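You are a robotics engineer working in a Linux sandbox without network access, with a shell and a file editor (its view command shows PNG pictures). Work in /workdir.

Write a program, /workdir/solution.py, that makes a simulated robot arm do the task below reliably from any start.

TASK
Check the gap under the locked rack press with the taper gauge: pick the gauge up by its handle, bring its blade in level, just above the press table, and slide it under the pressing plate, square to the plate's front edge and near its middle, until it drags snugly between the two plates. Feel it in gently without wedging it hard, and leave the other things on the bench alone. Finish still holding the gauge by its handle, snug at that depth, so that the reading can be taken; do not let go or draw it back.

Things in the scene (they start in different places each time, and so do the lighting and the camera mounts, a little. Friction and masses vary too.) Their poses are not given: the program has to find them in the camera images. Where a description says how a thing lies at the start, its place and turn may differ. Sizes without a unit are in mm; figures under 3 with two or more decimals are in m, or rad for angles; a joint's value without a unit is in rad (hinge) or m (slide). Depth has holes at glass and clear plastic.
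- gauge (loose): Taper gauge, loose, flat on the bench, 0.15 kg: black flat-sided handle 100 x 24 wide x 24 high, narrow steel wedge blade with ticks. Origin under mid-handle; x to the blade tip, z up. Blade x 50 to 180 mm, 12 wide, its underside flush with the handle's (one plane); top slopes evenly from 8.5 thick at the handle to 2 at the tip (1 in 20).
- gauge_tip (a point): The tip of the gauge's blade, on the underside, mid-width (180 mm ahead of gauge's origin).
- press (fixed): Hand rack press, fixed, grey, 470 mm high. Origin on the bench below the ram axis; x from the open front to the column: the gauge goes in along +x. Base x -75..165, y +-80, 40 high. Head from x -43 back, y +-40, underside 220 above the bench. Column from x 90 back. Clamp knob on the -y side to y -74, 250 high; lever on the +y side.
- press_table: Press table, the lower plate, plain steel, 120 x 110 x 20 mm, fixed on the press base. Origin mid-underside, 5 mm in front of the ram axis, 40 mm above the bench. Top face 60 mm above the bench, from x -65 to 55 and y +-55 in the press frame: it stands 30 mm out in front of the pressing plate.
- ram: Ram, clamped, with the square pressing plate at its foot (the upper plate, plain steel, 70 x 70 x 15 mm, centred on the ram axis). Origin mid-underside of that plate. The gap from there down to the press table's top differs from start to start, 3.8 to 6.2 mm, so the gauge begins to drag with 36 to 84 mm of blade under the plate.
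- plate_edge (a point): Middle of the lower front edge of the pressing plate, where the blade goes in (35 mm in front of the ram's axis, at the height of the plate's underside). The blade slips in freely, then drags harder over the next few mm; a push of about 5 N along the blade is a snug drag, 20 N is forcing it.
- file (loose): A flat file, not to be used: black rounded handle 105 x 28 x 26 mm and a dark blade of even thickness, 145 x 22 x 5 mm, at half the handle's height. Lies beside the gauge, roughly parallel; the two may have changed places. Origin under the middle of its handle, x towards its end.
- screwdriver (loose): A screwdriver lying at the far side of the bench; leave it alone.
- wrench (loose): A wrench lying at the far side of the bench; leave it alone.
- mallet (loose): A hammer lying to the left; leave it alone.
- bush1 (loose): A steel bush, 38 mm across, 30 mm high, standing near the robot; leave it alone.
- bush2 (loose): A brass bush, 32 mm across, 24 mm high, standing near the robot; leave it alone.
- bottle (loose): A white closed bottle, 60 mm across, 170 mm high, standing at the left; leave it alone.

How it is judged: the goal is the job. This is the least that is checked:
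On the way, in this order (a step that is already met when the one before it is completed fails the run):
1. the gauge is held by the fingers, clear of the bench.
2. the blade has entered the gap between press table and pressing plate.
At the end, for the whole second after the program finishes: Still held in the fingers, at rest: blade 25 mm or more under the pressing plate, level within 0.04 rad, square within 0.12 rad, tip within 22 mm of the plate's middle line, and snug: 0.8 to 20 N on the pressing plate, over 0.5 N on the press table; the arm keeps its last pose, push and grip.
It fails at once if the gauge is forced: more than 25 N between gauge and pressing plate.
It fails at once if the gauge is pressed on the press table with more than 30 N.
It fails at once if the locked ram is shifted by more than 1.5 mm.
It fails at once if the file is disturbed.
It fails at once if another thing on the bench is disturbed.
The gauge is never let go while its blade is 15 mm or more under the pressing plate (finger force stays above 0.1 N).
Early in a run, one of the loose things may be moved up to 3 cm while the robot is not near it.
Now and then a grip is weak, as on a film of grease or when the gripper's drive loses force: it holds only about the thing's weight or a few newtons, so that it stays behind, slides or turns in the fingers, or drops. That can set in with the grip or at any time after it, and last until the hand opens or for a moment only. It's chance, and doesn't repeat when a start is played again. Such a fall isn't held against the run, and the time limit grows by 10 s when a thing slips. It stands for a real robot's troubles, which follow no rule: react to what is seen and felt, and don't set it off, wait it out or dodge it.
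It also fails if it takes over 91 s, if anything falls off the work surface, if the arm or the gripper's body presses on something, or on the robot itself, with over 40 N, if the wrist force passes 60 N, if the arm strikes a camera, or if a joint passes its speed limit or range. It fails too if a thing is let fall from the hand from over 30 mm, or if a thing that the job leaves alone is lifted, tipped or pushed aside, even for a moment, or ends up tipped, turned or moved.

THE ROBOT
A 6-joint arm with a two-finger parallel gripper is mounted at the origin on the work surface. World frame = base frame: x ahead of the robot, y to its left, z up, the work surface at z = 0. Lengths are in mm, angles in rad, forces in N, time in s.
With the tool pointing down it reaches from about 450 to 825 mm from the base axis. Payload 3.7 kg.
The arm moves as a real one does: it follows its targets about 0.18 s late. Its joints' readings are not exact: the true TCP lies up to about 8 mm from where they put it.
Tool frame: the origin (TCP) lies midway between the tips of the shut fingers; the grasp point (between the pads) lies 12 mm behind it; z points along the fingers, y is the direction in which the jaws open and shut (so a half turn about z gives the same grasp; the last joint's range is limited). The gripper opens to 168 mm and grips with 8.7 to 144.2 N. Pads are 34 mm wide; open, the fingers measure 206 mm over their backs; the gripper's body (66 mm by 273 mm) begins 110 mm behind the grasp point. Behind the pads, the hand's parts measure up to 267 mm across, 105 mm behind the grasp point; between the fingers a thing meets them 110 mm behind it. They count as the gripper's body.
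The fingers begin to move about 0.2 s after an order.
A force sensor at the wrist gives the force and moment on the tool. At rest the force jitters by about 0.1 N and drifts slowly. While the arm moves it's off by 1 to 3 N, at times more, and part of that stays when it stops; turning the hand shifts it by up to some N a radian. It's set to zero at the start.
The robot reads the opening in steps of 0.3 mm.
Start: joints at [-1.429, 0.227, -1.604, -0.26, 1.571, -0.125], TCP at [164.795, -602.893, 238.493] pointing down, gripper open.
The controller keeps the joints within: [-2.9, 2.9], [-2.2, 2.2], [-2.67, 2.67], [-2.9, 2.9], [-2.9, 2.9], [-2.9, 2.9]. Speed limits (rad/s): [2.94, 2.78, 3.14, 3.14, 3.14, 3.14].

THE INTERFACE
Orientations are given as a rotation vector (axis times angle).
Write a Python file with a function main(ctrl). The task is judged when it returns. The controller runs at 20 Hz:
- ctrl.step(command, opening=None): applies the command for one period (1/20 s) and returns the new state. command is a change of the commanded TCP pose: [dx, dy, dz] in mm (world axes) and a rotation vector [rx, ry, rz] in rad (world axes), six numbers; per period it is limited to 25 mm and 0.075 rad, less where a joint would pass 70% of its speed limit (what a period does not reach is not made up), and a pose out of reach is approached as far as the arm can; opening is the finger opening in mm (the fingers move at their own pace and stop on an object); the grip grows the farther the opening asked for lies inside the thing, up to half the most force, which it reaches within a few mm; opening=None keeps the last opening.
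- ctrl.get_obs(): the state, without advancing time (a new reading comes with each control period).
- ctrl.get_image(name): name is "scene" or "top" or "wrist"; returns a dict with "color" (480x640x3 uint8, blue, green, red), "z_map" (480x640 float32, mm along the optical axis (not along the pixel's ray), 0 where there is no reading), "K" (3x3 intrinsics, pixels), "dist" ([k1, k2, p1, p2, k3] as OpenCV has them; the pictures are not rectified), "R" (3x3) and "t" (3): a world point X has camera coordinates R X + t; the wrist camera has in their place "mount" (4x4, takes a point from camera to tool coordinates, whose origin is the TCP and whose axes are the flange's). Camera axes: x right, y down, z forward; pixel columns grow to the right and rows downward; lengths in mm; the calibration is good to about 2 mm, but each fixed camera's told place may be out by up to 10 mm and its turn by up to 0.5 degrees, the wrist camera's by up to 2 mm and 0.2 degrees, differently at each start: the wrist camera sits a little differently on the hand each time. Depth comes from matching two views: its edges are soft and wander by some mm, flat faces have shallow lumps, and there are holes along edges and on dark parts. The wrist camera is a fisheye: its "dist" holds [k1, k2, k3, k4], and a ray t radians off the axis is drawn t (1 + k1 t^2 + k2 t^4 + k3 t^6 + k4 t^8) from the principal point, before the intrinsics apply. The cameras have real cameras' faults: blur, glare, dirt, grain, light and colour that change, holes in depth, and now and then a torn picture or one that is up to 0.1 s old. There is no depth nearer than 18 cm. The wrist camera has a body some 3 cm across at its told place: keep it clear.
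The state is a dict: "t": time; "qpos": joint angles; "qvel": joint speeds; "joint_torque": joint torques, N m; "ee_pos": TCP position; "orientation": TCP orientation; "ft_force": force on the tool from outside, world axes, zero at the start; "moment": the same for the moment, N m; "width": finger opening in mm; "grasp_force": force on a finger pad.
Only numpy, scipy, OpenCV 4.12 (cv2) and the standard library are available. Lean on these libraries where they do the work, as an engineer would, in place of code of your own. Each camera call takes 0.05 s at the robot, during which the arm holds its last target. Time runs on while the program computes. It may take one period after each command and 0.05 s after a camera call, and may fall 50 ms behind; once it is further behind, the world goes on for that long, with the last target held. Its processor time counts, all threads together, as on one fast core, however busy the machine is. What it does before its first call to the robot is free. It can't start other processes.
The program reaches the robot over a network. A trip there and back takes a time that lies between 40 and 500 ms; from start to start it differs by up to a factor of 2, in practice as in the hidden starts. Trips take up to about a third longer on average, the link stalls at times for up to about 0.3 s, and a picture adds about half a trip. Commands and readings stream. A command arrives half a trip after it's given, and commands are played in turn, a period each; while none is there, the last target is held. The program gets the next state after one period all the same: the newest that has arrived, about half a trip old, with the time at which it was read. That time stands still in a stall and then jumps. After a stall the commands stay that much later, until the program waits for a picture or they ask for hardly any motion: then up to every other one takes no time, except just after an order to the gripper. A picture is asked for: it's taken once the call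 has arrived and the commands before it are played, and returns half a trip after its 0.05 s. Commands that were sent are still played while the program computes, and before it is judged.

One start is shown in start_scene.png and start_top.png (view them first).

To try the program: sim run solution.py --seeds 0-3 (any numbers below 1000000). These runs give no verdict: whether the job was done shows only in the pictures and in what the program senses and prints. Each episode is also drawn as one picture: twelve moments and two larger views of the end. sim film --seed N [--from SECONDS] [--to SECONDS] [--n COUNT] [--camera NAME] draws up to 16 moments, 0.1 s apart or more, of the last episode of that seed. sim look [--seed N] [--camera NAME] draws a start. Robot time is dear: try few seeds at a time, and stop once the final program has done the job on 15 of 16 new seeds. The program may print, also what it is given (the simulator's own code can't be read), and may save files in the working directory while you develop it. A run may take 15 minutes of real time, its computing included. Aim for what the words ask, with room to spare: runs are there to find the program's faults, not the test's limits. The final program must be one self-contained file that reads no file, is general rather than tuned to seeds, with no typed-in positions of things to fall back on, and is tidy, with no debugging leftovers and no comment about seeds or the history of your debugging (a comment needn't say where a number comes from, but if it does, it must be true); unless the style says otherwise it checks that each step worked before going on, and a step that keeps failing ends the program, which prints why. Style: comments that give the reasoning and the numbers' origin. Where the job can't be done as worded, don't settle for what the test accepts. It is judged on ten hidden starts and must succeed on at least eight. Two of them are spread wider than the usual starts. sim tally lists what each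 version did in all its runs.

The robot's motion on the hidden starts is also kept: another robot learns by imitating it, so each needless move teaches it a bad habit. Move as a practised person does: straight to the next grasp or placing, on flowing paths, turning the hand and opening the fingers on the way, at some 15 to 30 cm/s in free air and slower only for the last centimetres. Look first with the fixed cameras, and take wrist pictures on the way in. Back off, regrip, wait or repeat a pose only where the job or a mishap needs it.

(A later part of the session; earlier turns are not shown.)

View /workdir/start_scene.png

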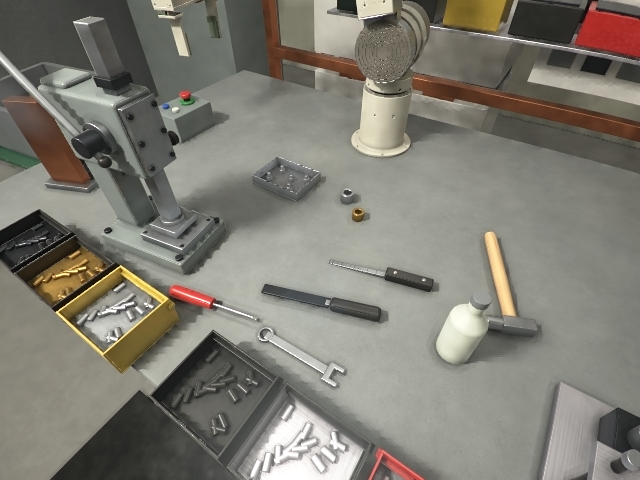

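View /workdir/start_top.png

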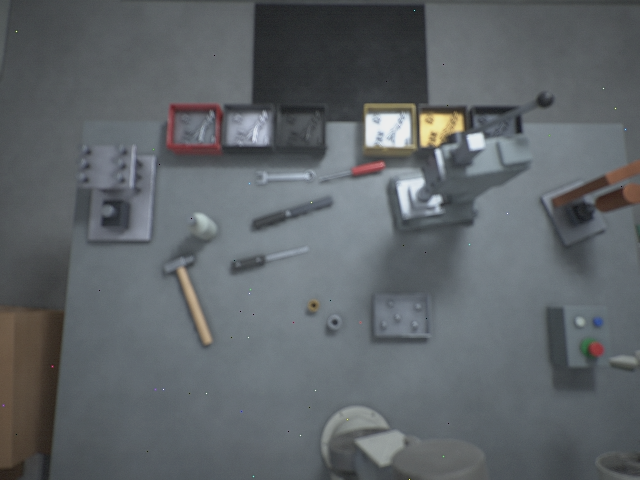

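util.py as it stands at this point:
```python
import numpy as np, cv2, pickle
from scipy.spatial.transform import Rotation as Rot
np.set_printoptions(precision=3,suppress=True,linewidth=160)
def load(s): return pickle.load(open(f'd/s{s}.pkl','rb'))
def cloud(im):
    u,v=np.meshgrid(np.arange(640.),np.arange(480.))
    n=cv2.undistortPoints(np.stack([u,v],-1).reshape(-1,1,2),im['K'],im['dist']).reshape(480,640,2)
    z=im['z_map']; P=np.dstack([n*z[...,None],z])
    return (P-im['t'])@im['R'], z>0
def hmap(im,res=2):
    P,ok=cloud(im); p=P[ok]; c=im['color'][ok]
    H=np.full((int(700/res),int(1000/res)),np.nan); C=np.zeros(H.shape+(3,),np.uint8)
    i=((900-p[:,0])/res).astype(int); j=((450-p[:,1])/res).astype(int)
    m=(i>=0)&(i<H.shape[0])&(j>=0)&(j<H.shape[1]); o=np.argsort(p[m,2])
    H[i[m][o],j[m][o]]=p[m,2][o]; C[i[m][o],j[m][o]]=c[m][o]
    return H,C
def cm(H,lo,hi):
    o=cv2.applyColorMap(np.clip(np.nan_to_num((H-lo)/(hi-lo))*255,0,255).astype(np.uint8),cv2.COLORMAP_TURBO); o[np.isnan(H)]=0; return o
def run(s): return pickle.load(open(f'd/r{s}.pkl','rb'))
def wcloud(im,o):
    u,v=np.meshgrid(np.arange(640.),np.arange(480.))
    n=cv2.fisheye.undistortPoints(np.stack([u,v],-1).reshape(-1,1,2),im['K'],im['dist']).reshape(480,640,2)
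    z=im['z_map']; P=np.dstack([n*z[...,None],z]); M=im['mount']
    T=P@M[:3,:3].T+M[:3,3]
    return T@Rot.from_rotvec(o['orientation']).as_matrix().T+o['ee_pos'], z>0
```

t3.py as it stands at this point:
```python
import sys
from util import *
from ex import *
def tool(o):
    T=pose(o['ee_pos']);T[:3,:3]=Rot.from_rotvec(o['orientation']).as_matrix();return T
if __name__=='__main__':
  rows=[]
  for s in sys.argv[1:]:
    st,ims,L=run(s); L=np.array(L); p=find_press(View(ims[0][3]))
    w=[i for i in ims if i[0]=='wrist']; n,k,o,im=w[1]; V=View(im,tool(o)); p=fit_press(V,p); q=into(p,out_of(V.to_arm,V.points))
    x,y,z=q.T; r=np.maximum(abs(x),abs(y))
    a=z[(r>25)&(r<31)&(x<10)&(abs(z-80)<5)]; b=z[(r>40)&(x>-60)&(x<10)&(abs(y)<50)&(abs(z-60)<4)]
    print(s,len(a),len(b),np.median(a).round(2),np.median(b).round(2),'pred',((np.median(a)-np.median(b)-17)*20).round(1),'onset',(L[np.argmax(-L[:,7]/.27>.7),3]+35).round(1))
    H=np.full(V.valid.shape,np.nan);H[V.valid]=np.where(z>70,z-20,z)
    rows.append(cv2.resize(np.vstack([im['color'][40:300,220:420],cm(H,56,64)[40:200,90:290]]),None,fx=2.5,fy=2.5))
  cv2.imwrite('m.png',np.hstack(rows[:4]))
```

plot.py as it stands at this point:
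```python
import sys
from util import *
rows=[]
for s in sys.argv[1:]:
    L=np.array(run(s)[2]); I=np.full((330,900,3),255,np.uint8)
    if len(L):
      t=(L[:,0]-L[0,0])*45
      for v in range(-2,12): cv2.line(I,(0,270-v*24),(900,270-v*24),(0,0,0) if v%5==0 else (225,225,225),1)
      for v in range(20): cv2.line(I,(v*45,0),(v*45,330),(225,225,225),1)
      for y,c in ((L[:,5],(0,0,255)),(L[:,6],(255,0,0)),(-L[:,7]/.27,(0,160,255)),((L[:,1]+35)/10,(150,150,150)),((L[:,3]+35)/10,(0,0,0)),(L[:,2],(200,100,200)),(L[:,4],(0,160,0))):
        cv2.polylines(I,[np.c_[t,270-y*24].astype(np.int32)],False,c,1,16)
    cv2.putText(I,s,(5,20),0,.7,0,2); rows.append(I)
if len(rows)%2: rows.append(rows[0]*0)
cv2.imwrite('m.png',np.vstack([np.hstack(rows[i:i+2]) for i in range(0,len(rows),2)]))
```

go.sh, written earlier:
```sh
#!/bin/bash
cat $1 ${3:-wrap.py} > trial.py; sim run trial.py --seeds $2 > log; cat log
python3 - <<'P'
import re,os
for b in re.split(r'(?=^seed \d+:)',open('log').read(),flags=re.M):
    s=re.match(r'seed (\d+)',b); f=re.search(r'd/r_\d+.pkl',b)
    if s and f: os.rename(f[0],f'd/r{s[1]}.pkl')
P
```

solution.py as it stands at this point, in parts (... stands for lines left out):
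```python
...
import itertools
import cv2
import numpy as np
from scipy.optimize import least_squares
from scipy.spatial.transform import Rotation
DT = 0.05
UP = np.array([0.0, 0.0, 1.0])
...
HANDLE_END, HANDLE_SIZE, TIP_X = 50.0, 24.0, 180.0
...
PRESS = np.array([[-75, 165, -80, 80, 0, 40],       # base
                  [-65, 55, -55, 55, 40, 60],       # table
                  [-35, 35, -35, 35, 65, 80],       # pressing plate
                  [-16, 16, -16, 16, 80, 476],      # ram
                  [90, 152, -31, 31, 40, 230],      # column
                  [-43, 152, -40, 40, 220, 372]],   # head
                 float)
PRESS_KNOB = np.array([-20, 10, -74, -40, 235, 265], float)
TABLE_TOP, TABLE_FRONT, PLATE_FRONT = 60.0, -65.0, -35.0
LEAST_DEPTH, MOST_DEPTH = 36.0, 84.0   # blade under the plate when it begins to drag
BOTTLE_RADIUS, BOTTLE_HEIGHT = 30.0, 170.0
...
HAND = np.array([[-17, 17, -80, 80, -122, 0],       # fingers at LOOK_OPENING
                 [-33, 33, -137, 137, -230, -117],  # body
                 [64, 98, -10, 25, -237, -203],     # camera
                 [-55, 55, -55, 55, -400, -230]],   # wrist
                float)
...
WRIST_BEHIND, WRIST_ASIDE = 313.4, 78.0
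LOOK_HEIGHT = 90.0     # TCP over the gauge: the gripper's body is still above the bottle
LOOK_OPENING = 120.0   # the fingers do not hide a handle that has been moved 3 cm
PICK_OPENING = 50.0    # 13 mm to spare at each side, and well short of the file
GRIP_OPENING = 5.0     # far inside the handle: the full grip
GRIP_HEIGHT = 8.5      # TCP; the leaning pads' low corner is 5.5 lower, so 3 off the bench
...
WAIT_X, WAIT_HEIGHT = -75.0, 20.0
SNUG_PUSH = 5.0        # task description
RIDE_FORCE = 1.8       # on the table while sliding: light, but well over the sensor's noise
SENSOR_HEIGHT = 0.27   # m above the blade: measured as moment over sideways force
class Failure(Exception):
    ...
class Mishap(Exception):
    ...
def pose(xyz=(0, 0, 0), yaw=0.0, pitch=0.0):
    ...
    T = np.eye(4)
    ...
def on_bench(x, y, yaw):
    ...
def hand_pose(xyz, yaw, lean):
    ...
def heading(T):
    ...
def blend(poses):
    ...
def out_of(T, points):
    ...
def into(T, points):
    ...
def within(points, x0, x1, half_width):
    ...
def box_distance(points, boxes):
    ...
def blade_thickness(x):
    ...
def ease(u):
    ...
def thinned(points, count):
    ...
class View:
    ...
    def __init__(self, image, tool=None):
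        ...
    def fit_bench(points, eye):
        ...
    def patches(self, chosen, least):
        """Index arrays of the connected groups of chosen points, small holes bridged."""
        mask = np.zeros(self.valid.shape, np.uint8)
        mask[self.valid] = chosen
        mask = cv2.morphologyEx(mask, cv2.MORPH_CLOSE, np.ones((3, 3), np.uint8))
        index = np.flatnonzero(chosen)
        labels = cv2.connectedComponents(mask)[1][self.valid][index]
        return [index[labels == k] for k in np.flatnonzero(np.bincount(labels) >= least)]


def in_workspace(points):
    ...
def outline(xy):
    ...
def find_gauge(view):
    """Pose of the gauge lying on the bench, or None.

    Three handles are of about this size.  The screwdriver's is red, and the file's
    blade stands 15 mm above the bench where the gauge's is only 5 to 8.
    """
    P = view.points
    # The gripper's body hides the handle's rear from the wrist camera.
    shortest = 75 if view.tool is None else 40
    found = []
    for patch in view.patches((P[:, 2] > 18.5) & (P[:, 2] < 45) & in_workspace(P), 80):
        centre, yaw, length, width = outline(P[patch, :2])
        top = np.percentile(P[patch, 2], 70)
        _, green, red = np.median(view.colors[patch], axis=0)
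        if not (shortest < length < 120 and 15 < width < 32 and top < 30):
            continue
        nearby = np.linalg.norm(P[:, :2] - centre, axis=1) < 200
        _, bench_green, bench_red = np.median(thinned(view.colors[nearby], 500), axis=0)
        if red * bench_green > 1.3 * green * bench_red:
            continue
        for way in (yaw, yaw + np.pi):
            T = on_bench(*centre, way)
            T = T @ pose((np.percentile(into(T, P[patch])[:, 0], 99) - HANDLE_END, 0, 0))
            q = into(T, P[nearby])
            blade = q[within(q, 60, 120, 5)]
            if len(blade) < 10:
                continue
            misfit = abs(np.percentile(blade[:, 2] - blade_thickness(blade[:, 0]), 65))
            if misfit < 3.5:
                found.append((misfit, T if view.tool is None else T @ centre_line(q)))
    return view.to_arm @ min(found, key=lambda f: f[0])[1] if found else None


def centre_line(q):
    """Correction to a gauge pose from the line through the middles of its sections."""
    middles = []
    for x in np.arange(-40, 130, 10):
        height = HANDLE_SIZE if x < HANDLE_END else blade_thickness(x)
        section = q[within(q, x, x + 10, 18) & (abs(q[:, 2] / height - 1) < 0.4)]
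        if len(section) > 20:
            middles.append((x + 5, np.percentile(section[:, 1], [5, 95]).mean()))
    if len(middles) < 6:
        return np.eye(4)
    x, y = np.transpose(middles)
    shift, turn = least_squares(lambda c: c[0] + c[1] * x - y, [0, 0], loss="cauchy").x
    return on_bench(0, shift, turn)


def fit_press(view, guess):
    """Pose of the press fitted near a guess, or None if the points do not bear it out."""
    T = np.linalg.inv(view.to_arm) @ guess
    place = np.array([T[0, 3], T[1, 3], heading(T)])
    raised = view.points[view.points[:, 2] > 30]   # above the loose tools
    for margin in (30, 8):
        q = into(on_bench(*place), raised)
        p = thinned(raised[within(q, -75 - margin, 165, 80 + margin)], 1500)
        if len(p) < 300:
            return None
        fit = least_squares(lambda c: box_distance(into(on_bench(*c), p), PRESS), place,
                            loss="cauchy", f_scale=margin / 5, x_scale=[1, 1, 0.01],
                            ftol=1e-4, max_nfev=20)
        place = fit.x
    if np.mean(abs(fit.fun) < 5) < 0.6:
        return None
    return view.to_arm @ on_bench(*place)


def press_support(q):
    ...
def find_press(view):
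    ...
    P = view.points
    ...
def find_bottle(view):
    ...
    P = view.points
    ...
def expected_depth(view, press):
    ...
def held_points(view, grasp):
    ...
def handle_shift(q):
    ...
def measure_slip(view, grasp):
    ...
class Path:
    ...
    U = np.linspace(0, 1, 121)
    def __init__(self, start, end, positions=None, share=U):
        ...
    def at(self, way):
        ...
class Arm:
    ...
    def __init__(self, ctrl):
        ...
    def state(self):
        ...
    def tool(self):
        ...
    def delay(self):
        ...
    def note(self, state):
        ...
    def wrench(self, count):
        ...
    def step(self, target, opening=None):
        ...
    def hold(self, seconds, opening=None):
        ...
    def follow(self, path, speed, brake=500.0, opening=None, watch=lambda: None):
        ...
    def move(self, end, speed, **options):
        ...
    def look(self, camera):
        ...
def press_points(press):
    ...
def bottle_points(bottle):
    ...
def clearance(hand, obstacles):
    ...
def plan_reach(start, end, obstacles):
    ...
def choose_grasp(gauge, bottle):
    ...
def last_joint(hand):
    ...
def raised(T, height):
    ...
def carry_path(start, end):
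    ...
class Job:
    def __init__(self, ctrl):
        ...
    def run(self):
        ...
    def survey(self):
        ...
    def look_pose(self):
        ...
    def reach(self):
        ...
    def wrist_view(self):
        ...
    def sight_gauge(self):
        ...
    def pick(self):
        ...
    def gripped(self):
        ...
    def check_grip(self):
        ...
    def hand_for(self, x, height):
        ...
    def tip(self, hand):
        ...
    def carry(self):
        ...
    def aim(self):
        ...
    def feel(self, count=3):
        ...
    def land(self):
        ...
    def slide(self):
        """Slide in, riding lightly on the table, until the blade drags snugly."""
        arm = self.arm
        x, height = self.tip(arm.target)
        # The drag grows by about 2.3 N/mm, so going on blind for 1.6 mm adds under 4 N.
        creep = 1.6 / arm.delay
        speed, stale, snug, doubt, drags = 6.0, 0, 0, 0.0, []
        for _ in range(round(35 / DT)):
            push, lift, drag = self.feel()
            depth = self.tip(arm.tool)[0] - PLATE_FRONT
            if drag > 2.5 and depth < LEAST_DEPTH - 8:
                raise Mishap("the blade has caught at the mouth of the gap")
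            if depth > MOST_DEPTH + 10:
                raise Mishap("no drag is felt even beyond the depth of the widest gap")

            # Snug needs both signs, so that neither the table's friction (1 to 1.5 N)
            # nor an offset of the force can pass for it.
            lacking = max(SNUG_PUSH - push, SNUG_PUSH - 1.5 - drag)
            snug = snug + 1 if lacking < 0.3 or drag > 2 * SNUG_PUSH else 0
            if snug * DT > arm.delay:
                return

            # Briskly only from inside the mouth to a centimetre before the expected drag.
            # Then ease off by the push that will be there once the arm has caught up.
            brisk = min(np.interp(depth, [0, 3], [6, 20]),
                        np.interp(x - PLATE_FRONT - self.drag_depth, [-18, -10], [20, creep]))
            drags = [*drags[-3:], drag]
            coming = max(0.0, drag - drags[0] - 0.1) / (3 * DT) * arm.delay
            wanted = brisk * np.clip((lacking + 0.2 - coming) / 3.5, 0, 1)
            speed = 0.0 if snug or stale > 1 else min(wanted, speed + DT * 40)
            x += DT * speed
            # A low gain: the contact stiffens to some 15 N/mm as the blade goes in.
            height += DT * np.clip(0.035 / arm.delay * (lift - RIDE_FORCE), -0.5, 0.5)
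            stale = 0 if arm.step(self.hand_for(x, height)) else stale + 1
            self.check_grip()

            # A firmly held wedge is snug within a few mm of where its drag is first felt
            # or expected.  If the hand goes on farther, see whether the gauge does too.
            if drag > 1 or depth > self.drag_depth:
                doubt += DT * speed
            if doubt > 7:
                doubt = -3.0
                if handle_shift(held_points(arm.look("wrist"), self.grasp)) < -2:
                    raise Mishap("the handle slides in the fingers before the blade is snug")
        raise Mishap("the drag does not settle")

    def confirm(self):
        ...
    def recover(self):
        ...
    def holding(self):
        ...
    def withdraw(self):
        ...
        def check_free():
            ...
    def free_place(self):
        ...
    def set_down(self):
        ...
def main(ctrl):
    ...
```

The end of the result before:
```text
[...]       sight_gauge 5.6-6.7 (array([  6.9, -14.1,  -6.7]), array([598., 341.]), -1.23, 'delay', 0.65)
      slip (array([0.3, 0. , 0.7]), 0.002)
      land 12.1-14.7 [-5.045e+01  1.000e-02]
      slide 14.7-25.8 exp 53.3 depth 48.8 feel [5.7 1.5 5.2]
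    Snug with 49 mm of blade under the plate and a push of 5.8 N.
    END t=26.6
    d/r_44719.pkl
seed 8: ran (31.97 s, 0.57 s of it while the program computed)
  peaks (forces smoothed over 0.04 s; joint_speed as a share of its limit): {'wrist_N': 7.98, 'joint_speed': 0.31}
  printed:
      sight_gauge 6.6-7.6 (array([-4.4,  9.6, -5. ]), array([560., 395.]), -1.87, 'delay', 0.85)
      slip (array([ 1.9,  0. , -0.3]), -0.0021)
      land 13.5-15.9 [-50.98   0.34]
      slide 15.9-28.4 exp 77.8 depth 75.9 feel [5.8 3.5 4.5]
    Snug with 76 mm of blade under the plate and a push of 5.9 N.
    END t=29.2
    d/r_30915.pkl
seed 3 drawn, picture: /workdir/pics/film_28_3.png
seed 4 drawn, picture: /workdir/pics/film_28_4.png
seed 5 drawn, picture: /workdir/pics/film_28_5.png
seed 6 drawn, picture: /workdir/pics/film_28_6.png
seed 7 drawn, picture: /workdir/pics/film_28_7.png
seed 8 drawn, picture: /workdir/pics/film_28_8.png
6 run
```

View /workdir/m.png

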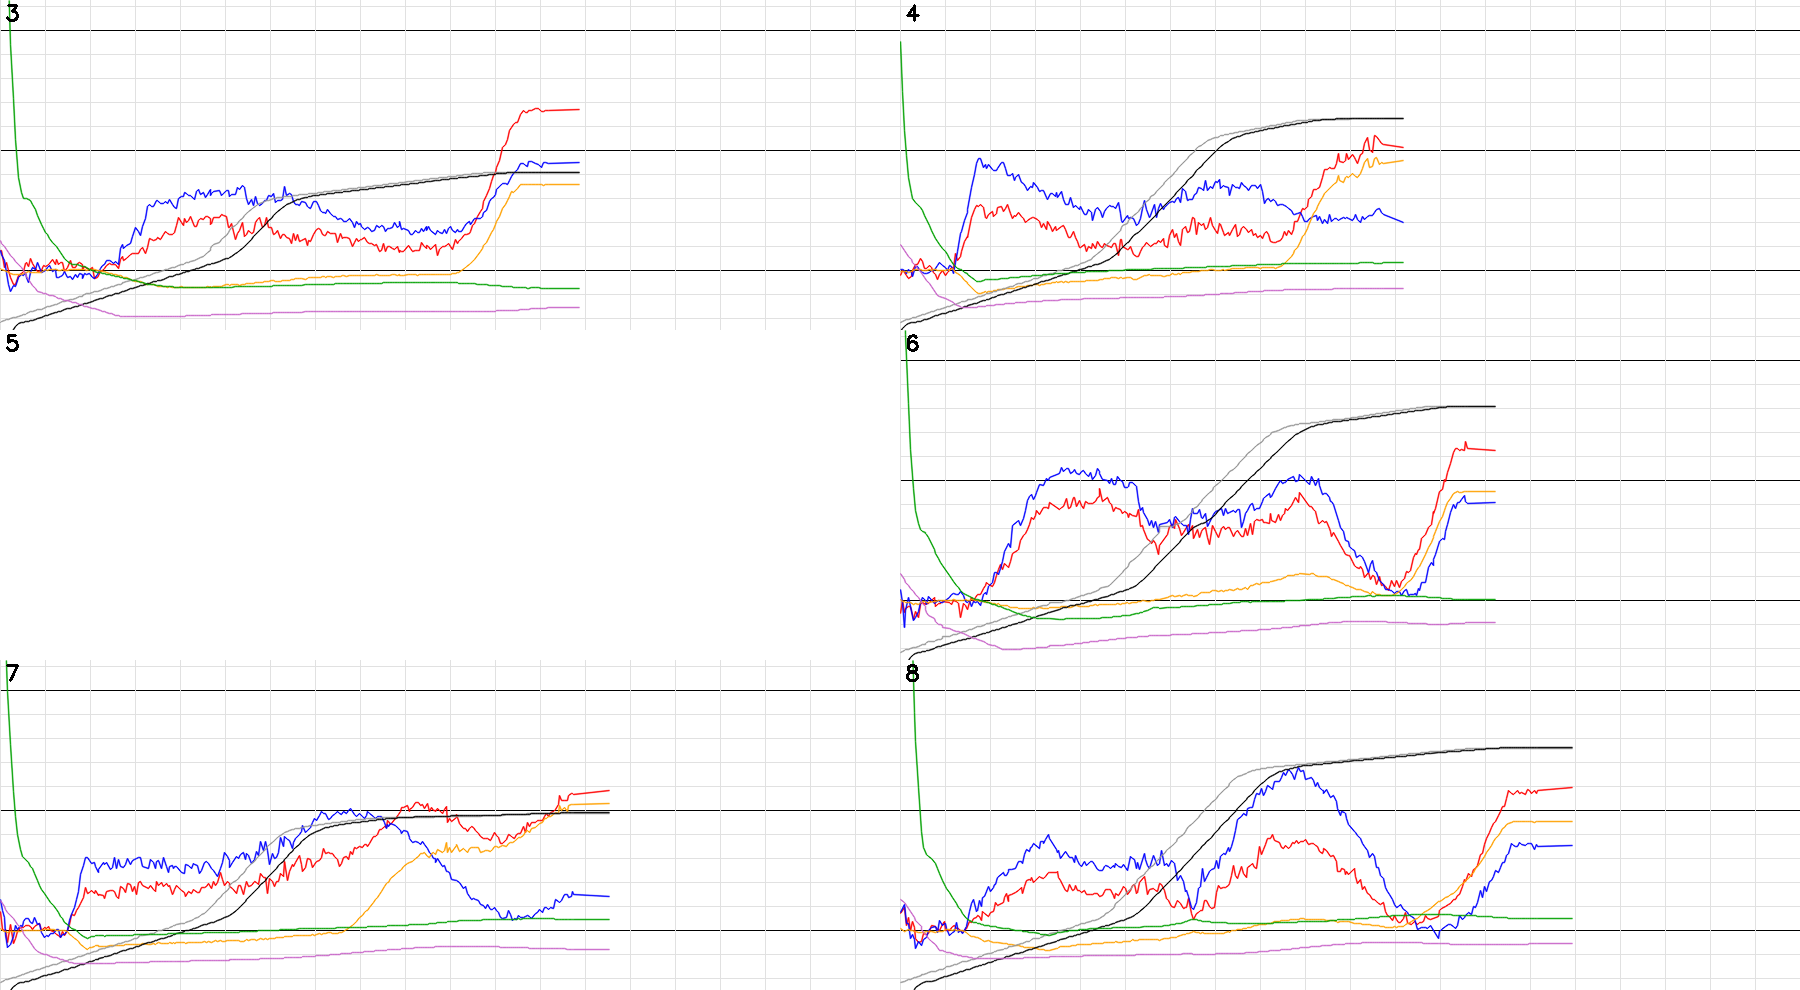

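```bash
cd /workdir; cat > t4.py <<'E'
import sys
from util import *
from solution import *
from t3 import tool
rows=[]
for a in sys.argv[1:]:
    s,i=a.split(':'); st,ims,L=run(s); n,k,o,im=[i for i in ims if i[0]=='wrist'][int(i)]; V=View(im,tool(o)); P=V.points
    for patch in V.patches((P[:, 2] > 18.5) & (P[:, 2] < 45) & in_workspace(P), 80): print(a,len(patch),np.hstack(outline(P[patch,:2])),np.percentile(P[patch,2],70).round(1),np.median(V.colors[patch],0),np.median(V.colors,0))
    H=np.full(V.valid.shape,np.nan);H[V.valid]=P[:,2]; rows.append(np.vstack([im['color'][:330,130:510],cm(H,-5,40 if int(i)==0 else 110)]))
cv2.imwrite('m.png',np.hstack(rows))
E
python3 t4.py 5:0 6:0 7:0 8:0
```

View /workdir/m.png

```text
5:0 83 [ 360.446 -569.443    2.367   67.226   41.444] 29.8 [10.  6. 11.] [51. 48. 57.]
5:0 185 [ 634.471 -646.536   -2.389   91.628   48.361] 33.8 [0. 0. 0.] [51. 48. 57.]
5:0 974 [ 356.167 -122.16     1.5    218.368  162.614] 26.9 [27. 15. 24.] [51. 48. 57.]
5:0 3109 [625.998 -89.496   1.164 269.584 129.294] 40.1 [16. 14. 19.] [51. 48. 57.]
5:0 406 [397.906  97.085  -2.826  39.071  34.567] 29.4 [50.  43.5 56.5] [51. 48. 57.]
5:0 203 [332.035 140.22   -2.844  32.041  28.779] 23.5 [13. 46. 78.] [51. 48. 57.]
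5:0 402 [688.407  72.483   1.526  43.126  19.699] 25.1 [ 0.  0. 64.] [51. 48. 57.]
5:0 825 [564.486 183.677   1.036  60.316  23.289] 24.3 [4. 4. 9.] [51. 48. 57.]
6:0 1332 [ 848.467 -164.322    1.503  409.463   61.058] 37.2 [ 50. 104. 117.] [116. 113. 113.]
6:0 138 [ 629.211 -276.186    1.5    163.215   10.316] 40.5 [85. 78. 75.] [116. 113. 113.]
6:0 1584 [ 543.405 -195.825   -2.797  175.312   86.591] 39.9 [80. 74. 71.] [116. 113. 113.]
6:0 88 [ 915.046 -157.282    2.32    40.307   27.11 ] 44.3 [56. 78. 87.] [116. 113. 113.]
6:0 937 [ 346.881 -108.221    1.159  219.847  146.159] 26.9 [121. 109. 112.] [116. 113. 113.]
6:0 149 [922.534 -92.745   1.97   67.281  30.132] 44.4 [ 81. 103. 116.] [116. 113. 113.]
6:0 577 [749.86   31.91    1.27   97.063  17.21 ] 24.9 [ 66.  62. 176.] [116. 113. 113.]
6:0 196 [841.173 105.018   1.598  45.536   5.702] 32.1 [33. 32. 30.] [116. 113. 113.]
6:0 983 [527.684 174.775   1.757  74.321  22.977] 24.3 [34. 33. 33.] [116. 113. 113.]
6:0 221 [383.508 134.927   2.606  36.954  16.275] 30.0 [197. 182. 188.] [116. 113. 113.]
7:0 946 [ 864.618 -105.812    1.38   339.849   94.729] 37.5 [15. 50. 56.] [88. 75. 65.]
7:0 103 [ 907.304 -157.458    2.698   48.755   28.928] 44.2 [20. 38. 34.] [88. 75. 65.]
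7:0 101 [ 925.576 -103.978    2.534   45.128   32.705] 44.3 [41. 41. 33.] [88. 75. 65.]
7:0 467 [ 693.055 -127.078    2.725   79.106   36.769] 39.2 [62. 51. 39.] [88. 75. 65.]
7:0 348 [784.243 -41.613   1.447  98.868  18.823] 24.6 [16.  13.  92.5] [88. 75. 65.]
7:0 271 [909.103 105.973   2.69   65.429  35.019] 44.4 [14.  9.  4.] [88. 75. 65.]
7:0 589 [843.767 146.627   1.571 121.761   3.35 ] 38.1 [4. 0. 0.] [88. 75. 65.]
7:0 173 [408.558 -73.752   1.856  92.389  32.149] 26.4 [36. 27. 18.] [88. 75. 65.]
7:0 453 [913.321 181.057   1.996  83.34   39.27 ] 44.4 [39. 33. 25.] [88. 75. 65.]
7:0 202 [866.484 227.207  -3.03   90.726  18.188] 36.7 [42.5 36.  27. ] [88. 75. 65.]
7:0 252 [898.113 268.632   1.785  47.365  25.079] 44.3 [255. 255. 236.] [88. 75. 65.]
7:0 986 [844.091 318.35    1.57  143.029   3.273] 37.6 [52. 42. 33.] [88. 75. 65.]
7:0 180 [388.658 185.394  -2.478  34.189  28.968] 23.5 [17. 45. 53.] [88. 75. 65.]
7:0 572 [510.051 252.453   1.348  49.588  23.832] 26.0 [14.  9.  4.] [88. 75. 65.]
7:0 674 [609.632 326.202   1.947  65.869  23.55 ] 24.3 [5. 0. 0.] [88. 75. 65.]
7:0 201 [845.195 416.649   1.761  29.033   8.338] 38.3 [29. 23. 50.] [88. 75. 65.]
8:0 1989 [550.76  -64.771   1.841 267.442 189.043] 40.1 [38. 33. 36.] [99. 94. 98.]
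8:0 434 [ 377.215 -107.335    1.688  237.228  103.439] 25.5 [66. 51. 51.] [99. 94. 98.]
8:0 153 [ 836.757 -362.302    1.553  168.025    6.115] 38.7 [24. 23. 25.] [99. 94. 98.]
8:0 228 [ 839.548 -166.159    1.582  160.057    6.203] 34.2 [ 37.5 107.  124.5] [99. 94. 98.]
8:0 286 [392.016  73.758   1.007  40.742  34.668] 28.9 [121.  91.  98.] [99. 94. 98.]
8:0 298 [752.897   5.209   1.605  95.81   19.085] 24.7 [ 6.  7. 79.] [99. 94. 98.]
8:0 197 [380.857 182.352   0.919  32.068  28.605] 23.5 [ 88. 160. 199.] [99. 94. 98.]
8:0 1148 [616.189 256.56    1.4    96.928  24.233] 25.6 [25. 24. 28.] [99. 94. 98.]
8:0 711 [557.14  370.753   1.266  57.323  23.082] 24.1 [16. 15. 18.] [99. 94. 98.]
```

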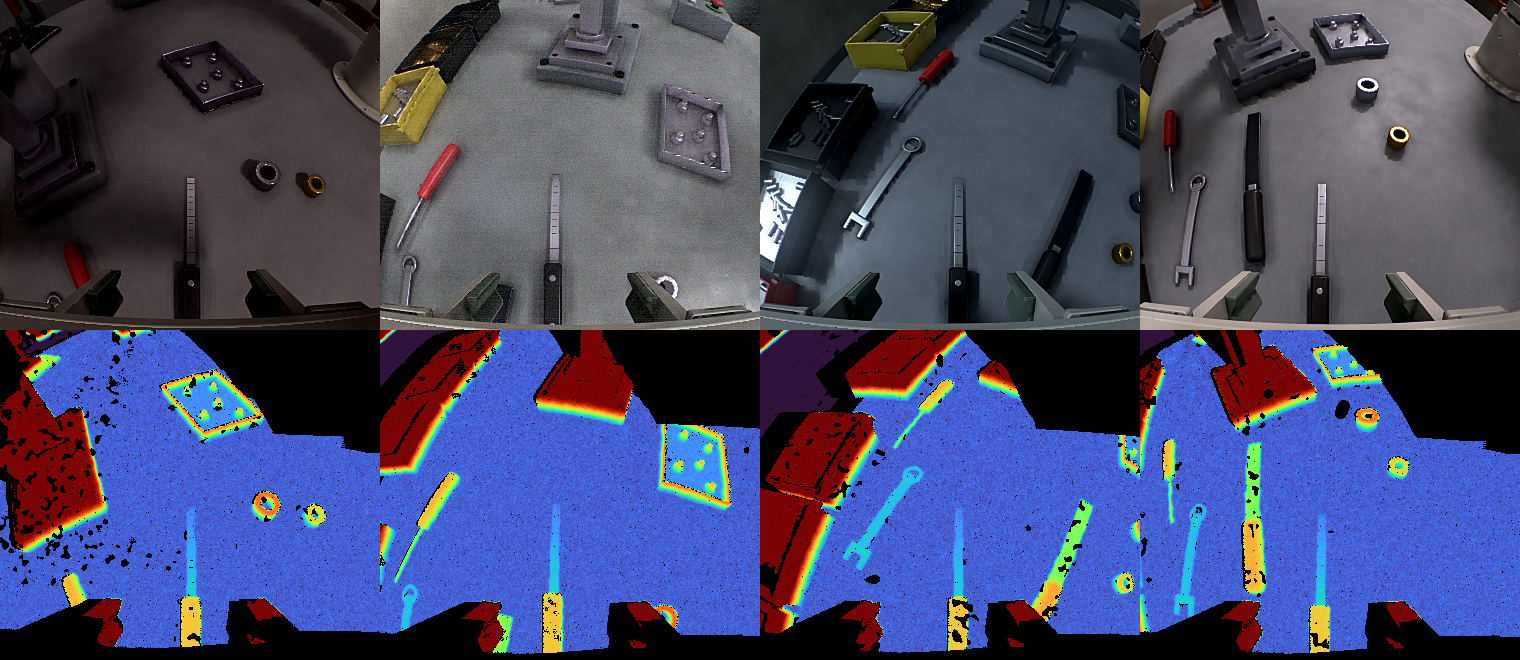

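```bash
cd /workdir; cat > ed.py <<'E'
class Ed:
    def __init__(s): s.t=open('solution.py').read()
    def r(s,a,b): assert s.t.count(a)==1,(a,s.t.count(a)); s.t=s.t.replace(a,b)
    def b(s,a,b,new): i=s.t.index(a); k=s.t.index(b,i); s.t=s.t[:i]+new+s.t[k:]
    def w(s): open('solution.py','w').write(s.t)
E
python3 - <<'E'
from ed import Ed
e=Ed()
e.r("""        mask = cv2.morphologyEx(mask, cv2.MORPH_CLOSE, np.ones((3, 3), np.uint8))
""","""        bridge = 3 if self.tool is None else 9   # pixels: about a centimetre either way
        mask = cv2.morphologyEx(mask, cv2.MORPH_CLOSE, np.ones((bridge, bridge), np.uint8))
""")
e.b("    # The gripper's body hides the handle's rear","def centre_line",'''    # The wrist camera sees only the handle's front part, often with holes in it.
    shortest = 75 if view.tool is None else 25
    found = []
    for patch in view.patches((P[:, 2] > 18.5) & (P[:, 2] < 45) & in_workspace(P), 80):
        centre, yaw, length, width = outline(P[patch, :2])
        top = np.percentile(P[patch, 2], 70)
        if not (shortest < length < 120 and 12 < width < 32 and 21 < top < 29):
            continue
        nearby = np.linalg.norm(P[:, :2] - centre, axis=1) < 170
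        _, green, red = np.median(view.colors[patch], axis=0) / (
            1 + np.median(thinned(view.colors[nearby], 500), axis=0))   # relative to the bench
        if red - green > 0.28:
            continue
        around = P[nearby]
        for flip, skew in itertools.product((0, np.pi), np.linspace(-0.42, 0.42, 15)):
            T = on_bench(*centre, yaw + flip + skew * min(1, 40 / length) ** 2)
            T = T @ pose((np.percentile(into(T, P[patch])[:, 0], 99) - HANDLE_END, 0, 0))
            q = into(T, thinned(around, 12000))
            blade = q[within(q, 60, 120, 5)]
            if len(blade) > 15:
                found.append((np.median(abs(blade[:, 2] - blade_thickness(blade[:, 0]))), T, around))
    misfit, T, around = min(found, key=lambda f: f[0], default=(np.inf, None, None))
    if misfit > 3.5:   # bare bench would be 6.5 out, the file's blade 8.5
        return None
    if view.tool is not None:
        T = T @ centre_line(into(T, around))
        T = T @ blade_root(into(T, around))
    return view.to_arm @ T


''')
e.r("def fit_press(",'''def blade_root(q):
    """Correction along x for a hole at the handle's end, from the blade's thickness."""
    blade = q[within(q, HANDLE_END - 2, 130, 3.5) & (abs(q[:, 2] - blade_thickness(q[:, 0])) < 3)]
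    if len(blade) < 50:
        return np.eye(4)
    by_thickness = 20 * np.median(blade[:, 2] - blade_thickness(blade[:, 0]))
    unseen = max(0.0, np.percentile(blade[:, 0], 1) - HANDLE_END)
    return pose((np.clip(by_thickness, 0, unseen), 0, 0))


def fit_press(''')
e.b("            # Snug needs both signs","            if snug * DT",'''            # Neither an offset of the force nor the table's friction (at most the lift)
            # must pass for a snug wedge; but 6.5 N of drag is enough in any case.
            lacking = min(max(SNUG_PUSH - push, 3.5 - drag, 2.5 + lift - push), 6.5 - drag)
            snug = snug + 1 if lacking < (0.7 if snug else 0.2) else 0
''')
e.r("np.clip((lacking + 0.2 - coming) / 3.5, 0, 1)","np.clip((lacking + 0.3 - coming) / 3, 0, 1)")
e.r("""            # A low gain: the contact stiffens to some 15 N/mm as the blade goes in.
            height += DT * np.clip(0.035 / arm.delay * (lift - RIDE_FORCE), -0.5, 0.5)
""","""            # The contact stiffens to some 15 N/mm as the blade goes in.  That calls for
            # a low gain, and for giving back the arm's 0.3 mm of flex over the way.
            height += DT * (np.clip(0.03 / arm.delay * (lift - RIDE_FORCE), -0.5, 0.5) + 0.005 * speed)
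""")
e.r("[-18, -10], [20, creep]","[-20, -11], [20, creep]")
e.r("creep = 1.6 / arm.delay","creep = 1.8 / arm.delay"); e.r("1.6 mm adds under 4 N","1.8 mm adds 4 N")
e.w()
E
cat > t5.py <<'E'
from util import *
from solution import *
from t3 import tool
import time
f=lambda T: None if T is None else np.r_[T[:2,3],heading(T)]
for s in range(14):
    D=load(s); print(s,*[f(find_gauge(View(D[n]))) for n in ('scene','top')])
rng=np.random.default_rng(0)
for s in range(1,9):
    st,ims,L=run(s); n,k,o,im=[i for i in ims if i[0]=='wrist'][0]; V=View(im,tool(o));t=time.process_time(); g=find_gauge(V);t=time.process_time()-t; E=[];miss=0
    gr=cv2.blur(im['color'].mean(2),(3,3)); dark=gr<.45*np.median(gr[:300,200:440])
    for i in range(12):
        N=cv2.GaussianBlur(rng.normal(size=(480,640)),(0,0),3); im2=dict(im); im2['z_map']=np.where(dark&(N>0)|(N>N.std()*1.1),0,im['z_map'])
        h=find_gauge(View(im2,tool(o)))
        if h is None: miss+=1
        else: E.append(abs(f(np.linalg.inv(g)@h)))
    print(s,f(g),miss,np.max(E,0),round(t,2))
E
OMP_NUM_THREADS=1 python3 t5.py
```

```text
0 [467.821 306.895  -1.636] [476.046 310.968  -1.567]
1 [673.176 212.232  -1.525] [662.308 217.029  -1.515]
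2 [586.878 184.642  -2.12 ] [592.615 182.527  -2.072]
3 [513.158 326.746  -1.275] [511.503 322.411  -1.209]
4 [564.487 224.746  -1.636] [561.    227.439  -1.602]
5 [580.35  205.731  -2.087] [574.096 209.221  -2.049]
6 [506.313 195.417  -1.437] [494.917 198.273  -1.375]
7 [614.584 353.864  -1.288] [603.491 350.109  -1.207]
8 [553.139 396.303  -1.916] [547.664 391.917  -1.833]
9 [681.181 182.508  -1.75 ] [691.854 184.961  -1.683]
10 [464.183 318.368  -1.682] [467.405 305.319  -1.648]
11 [455.183 240.733  -1.123] [446.281 245.216  -1.095]
12 [589.553 177.097  -1.385] [582.543 171.358  -1.294]
13 [485.209 349.129  -1.328] [490.194 349.     -1.288]
1 [689.74  201.22   -1.499] 0 [3.141 3.281 0.048] 0.03
2 [597.605 190.982  -2.082] 0 [1.464 1.979 0.022] 0.02
3 [527.939 311.995  -1.22 ] 0 [1.606 0.879 0.015] 0.04
4 [577.157 213.314  -1.566] 0 [1.073 1.356 0.017] 0.03
5 [569.368 202.777  -2.078] 0 [0.56  2.039 0.023] 0.02
6 [520.452 187.57   -1.372] 0 [0.917 0.74  0.011] 0.03
7 [598.22  340.455  -1.227] 1 [1.233 0.943 0.006] 0.05
8 [559.636 393.589  -1.87 ] 1 [1.361 6.228 0.053] 0.04
```

```bash
cd /workdir; python3 - <<'E'
from ed import Ed
e=Ed()
e.r("""        for flip, skew in itertools.product((0, np.pi), np.linspace(-0.42, 0.42, 15)):
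            T = on_bench(*centre, yaw + flip + skew * min(1, 40 / length) ** 2)
""","""        # A whole handle tells its own heading; for a stub, search for the blade.
        skews = [0] if length > 75 else np.linspace(-0.42, 0.42, 15) * min(1, 45 / length) ** 2
        for flip, skew in itertools.product((0, np.pi), skews):
            T = on_bench(*centre, yaw + flip + skew)
""")
e.w()
E
OMP_NUM_THREADS=1 python3 t5.py; ./go.sh solution.py 5; ./go.sh solution.py 9-13; python3 plot.py 5 9 10 11 12 13
```

View /workdir/m.png

```text
0 [467.767 306.943  -1.586] [476.084 310.997  -1.578]
1 [673.127 212.32   -1.493] [662.334 216.961  -1.535]
2 [586.886 184.499  -2.069] [592.597 182.465  -2.082]
3 [513.138 326.616  -1.205] [511.503 322.411  -1.209]
4 [564.642 224.932  -1.571] [561.    227.439  -1.602]
5 [580.35  205.731  -2.087] [574.135 209.192  -2.06 ]
6 [506.151 195.304  -1.372] [494.979 198.     -1.339]
7 [614.545 353.853  -1.217] [603.491 350.109  -1.207]
8 [553.153 396.339  -1.855] [547.664 391.917  -1.833]
9 [681.192 182.312  -1.709] [692.15  185.506  -1.757]
10 [464.067 318.163  -1.641] [467.34  305.447  -1.629]
11 [455.177 240.696  -1.113] [446.281 245.216  -1.095]
12 [589.463 177.167  -1.313] [582.466 171.205  -1.272]
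13 [484.995 348.883  -1.271] [490.162 349.131  -1.309]
1 [689.775 201.218  -1.5  ] 2 [3.084 3.382 0.049] 0.01
2 [597.605 190.982  -2.082] 0 [1.464 1.979 0.022] 0.02
3 [527.967 311.908  -1.22 ] 1 [1.696 0.883 0.016] 0.02
4 [577.157 213.314  -1.566] 0 [1.073 1.514 0.019] 0.02
5 [569.368 202.752  -2.078] 0 [0.582 2.161 0.024] 0.02
6 [520.405 187.501  -1.372] 0 [1.039 0.8   0.011] 0.02
7 [598.227 340.462  -1.228] 1 [1.426 0.988 0.01 ] 0.03
8 [559.636 393.589  -1.87 ] 1 [1.361 6.228 0.053] 0.02
seed 5: ran (25.97 s, 0.41 s of it while the program computed)
  peaks (forces smoothed over 0.04 s; joint_speed as a share of its limit): {'wrist_N': 7.64, 'joint_speed': 0.34}
  printed:
      sight_gauge 5.1-6.0 (array([ 7. , -5.3, -5.6]), array([569., 204.]), -2.06, 'delay', 0.6)
      slip (array([0.7, 0. , 0.7]), 0.0022)
      land 10.5-12.9 [-51.24  -0.51]
      slide 12.9-22.6 exp 39.5 depth 37.5 feel [6.2 2.9 5. ]
    Snug with 38 mm of blade under the plate and a push of 6.1 N.
    END t=23.2
    d/r_69268.pkl
seed 5 drawn, picture: /workdir/pics/film_29_5.png
1 run
seed 9: ran (35.38 s, 0.43 s of it while the program computed)
  peaks (forces smoothed over 0.04 s; joint_speed as a share of its limit): {'wrist_N': 8.7, 'joint_speed': 0.32}
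  printed:
      sight_gauge 5.4-6.4 (array([-2.4, 13.8, -7.8]), array([701., 184.]), -1.72, 'delay', 0.65)
    Mishap: poor grip: 23.9 mm, 28.5 N
      recover 9.1-11.9 
      sight_gauge 11.9-12.9 (array([-0.2,  0.2,  0.3]), array([701., 184.]), -1.72, 'delay', 0.65)
      slip (array([0. , 0. , 0.5]), -0.0001)
      land 17.3-19.8 [-51.1    0.55]
      slide 19.8-31.8 exp 70.5 depth 69.2 feel [6.4 3.7 4.5]
    Snug with 69 mm of blade under the plate and a push of 6.5 N.
    END t=32.6
    d/r_44218.pkl
seed 10: ran (25.06 s, 0.41 s of it while the program computed)
  peaks (forces smoothed over 0.04 s; joint_speed as a share of its limit): {'wrist_N': 7.26, 'joint_speed': 0.3}
  printed:
      sight_gauge 4.8-5.8 (array([22.7,  3.5, -6. ]), array([468., 288.]), -1.64, 'delay', 0.45)
      slip (array([0. , 0. , 0.5]), 0.0035)
      land 10.9-13.3 [-49.66  -0.69]
      slide 13.3-22.1 exp 60.5 depth 59.3 feel [5.2 2.9 4. ]
    Snug with 59 mm of blade under the plate and a push of 5.2 N.
    END t=22.5
    d/r_52039.pkl
seed 11: ran (24.92 s, 0.41 s of it while the program computed)
  peaks (forces smoothed over 0.04 s; joint_speed as a share of its limit): {'wrist_N': 11.81, 'joint_speed': 0.31}
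  printed:
      sight_gauge 4.9-5.7 (array([-24.1,   3.3,  -5.5]), array([443., 267.]), -1.1, 'delay', 0.55)
      slip (array([ 0. ,  0. , -0.3]), 0.0006)
      land 10.7-12.9 [-51.84  -0.18]
      slide 12.9-21.8 exp 43.6 depth 41.6 feel [5.2 2.9 3.4]
    Snug with 42 mm of blade under the plate and a push of 5.5 N.
    END t=22.3
    d/r_40062.pkl
seed 12: ran (26.36 s, 0.41 s of it while the program computed)
  peaks (forces smoothed over 0.04 s; joint_speed as a share of its limit): {'wrist_N': 6.8, 'joint_speed': 0.29}
  printed:
      sight_gauge 5.0-5.8 (array([-7. , -9.3, -3.8]), array([575., 179.]), -1.31, 'delay', 0.65)
      slip (array([ 0. ,  0. , -0.7]), 0.0008)
      land 10.1-12.2 [-52.59   0.06]
      slide 12.2-23.1 exp 51.8 depth 51.2 feel [5.3 2.8 3.9]
    Snug with 51 mm of blade under the plate and a push of 5.2 N.
    END t=23.7
    d/r_77541.pkl
seed 13: ran (24.98 s, 0.38 s of it while the program computed)
  peaks (forces smoothed over 0.04 s; joint_speed as a share of its limit): {'wrist_N': 10.0, 'joint_speed': 0.29}
  printed:
      sight_gauge 5.1-5.9 (array([ 32.5, -15. ,  -4.9]), array([482., 314.]), -1.29, 'delay', 0.5)
      slip (array([0.3, 0. , 0.3]), 0.0019)
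      land 11.2-13.3 [-52.86  -0.12]
      slide 13.3-21.8 exp 39.9 depth 37.5 feel [6.  3.1 4.7]
    Snug with 37 mm of blade under the plate and a push of 5.8 N.
    END t=22.4
    d/r_99379.pkl
seed 9 drawn, picture: /workdir/pics/film_34_9.png
seed 10 drawn, picture: /workdir/pics/film_34_10.png
seed 11 drawn, picture: /workdir/pics/film_34_11.png
seed 12 drawn, picture: /workdir/pics/film_34_12.png
seed 13 drawn, picture: /workdir/pics/film_34_13.png
5 run
```

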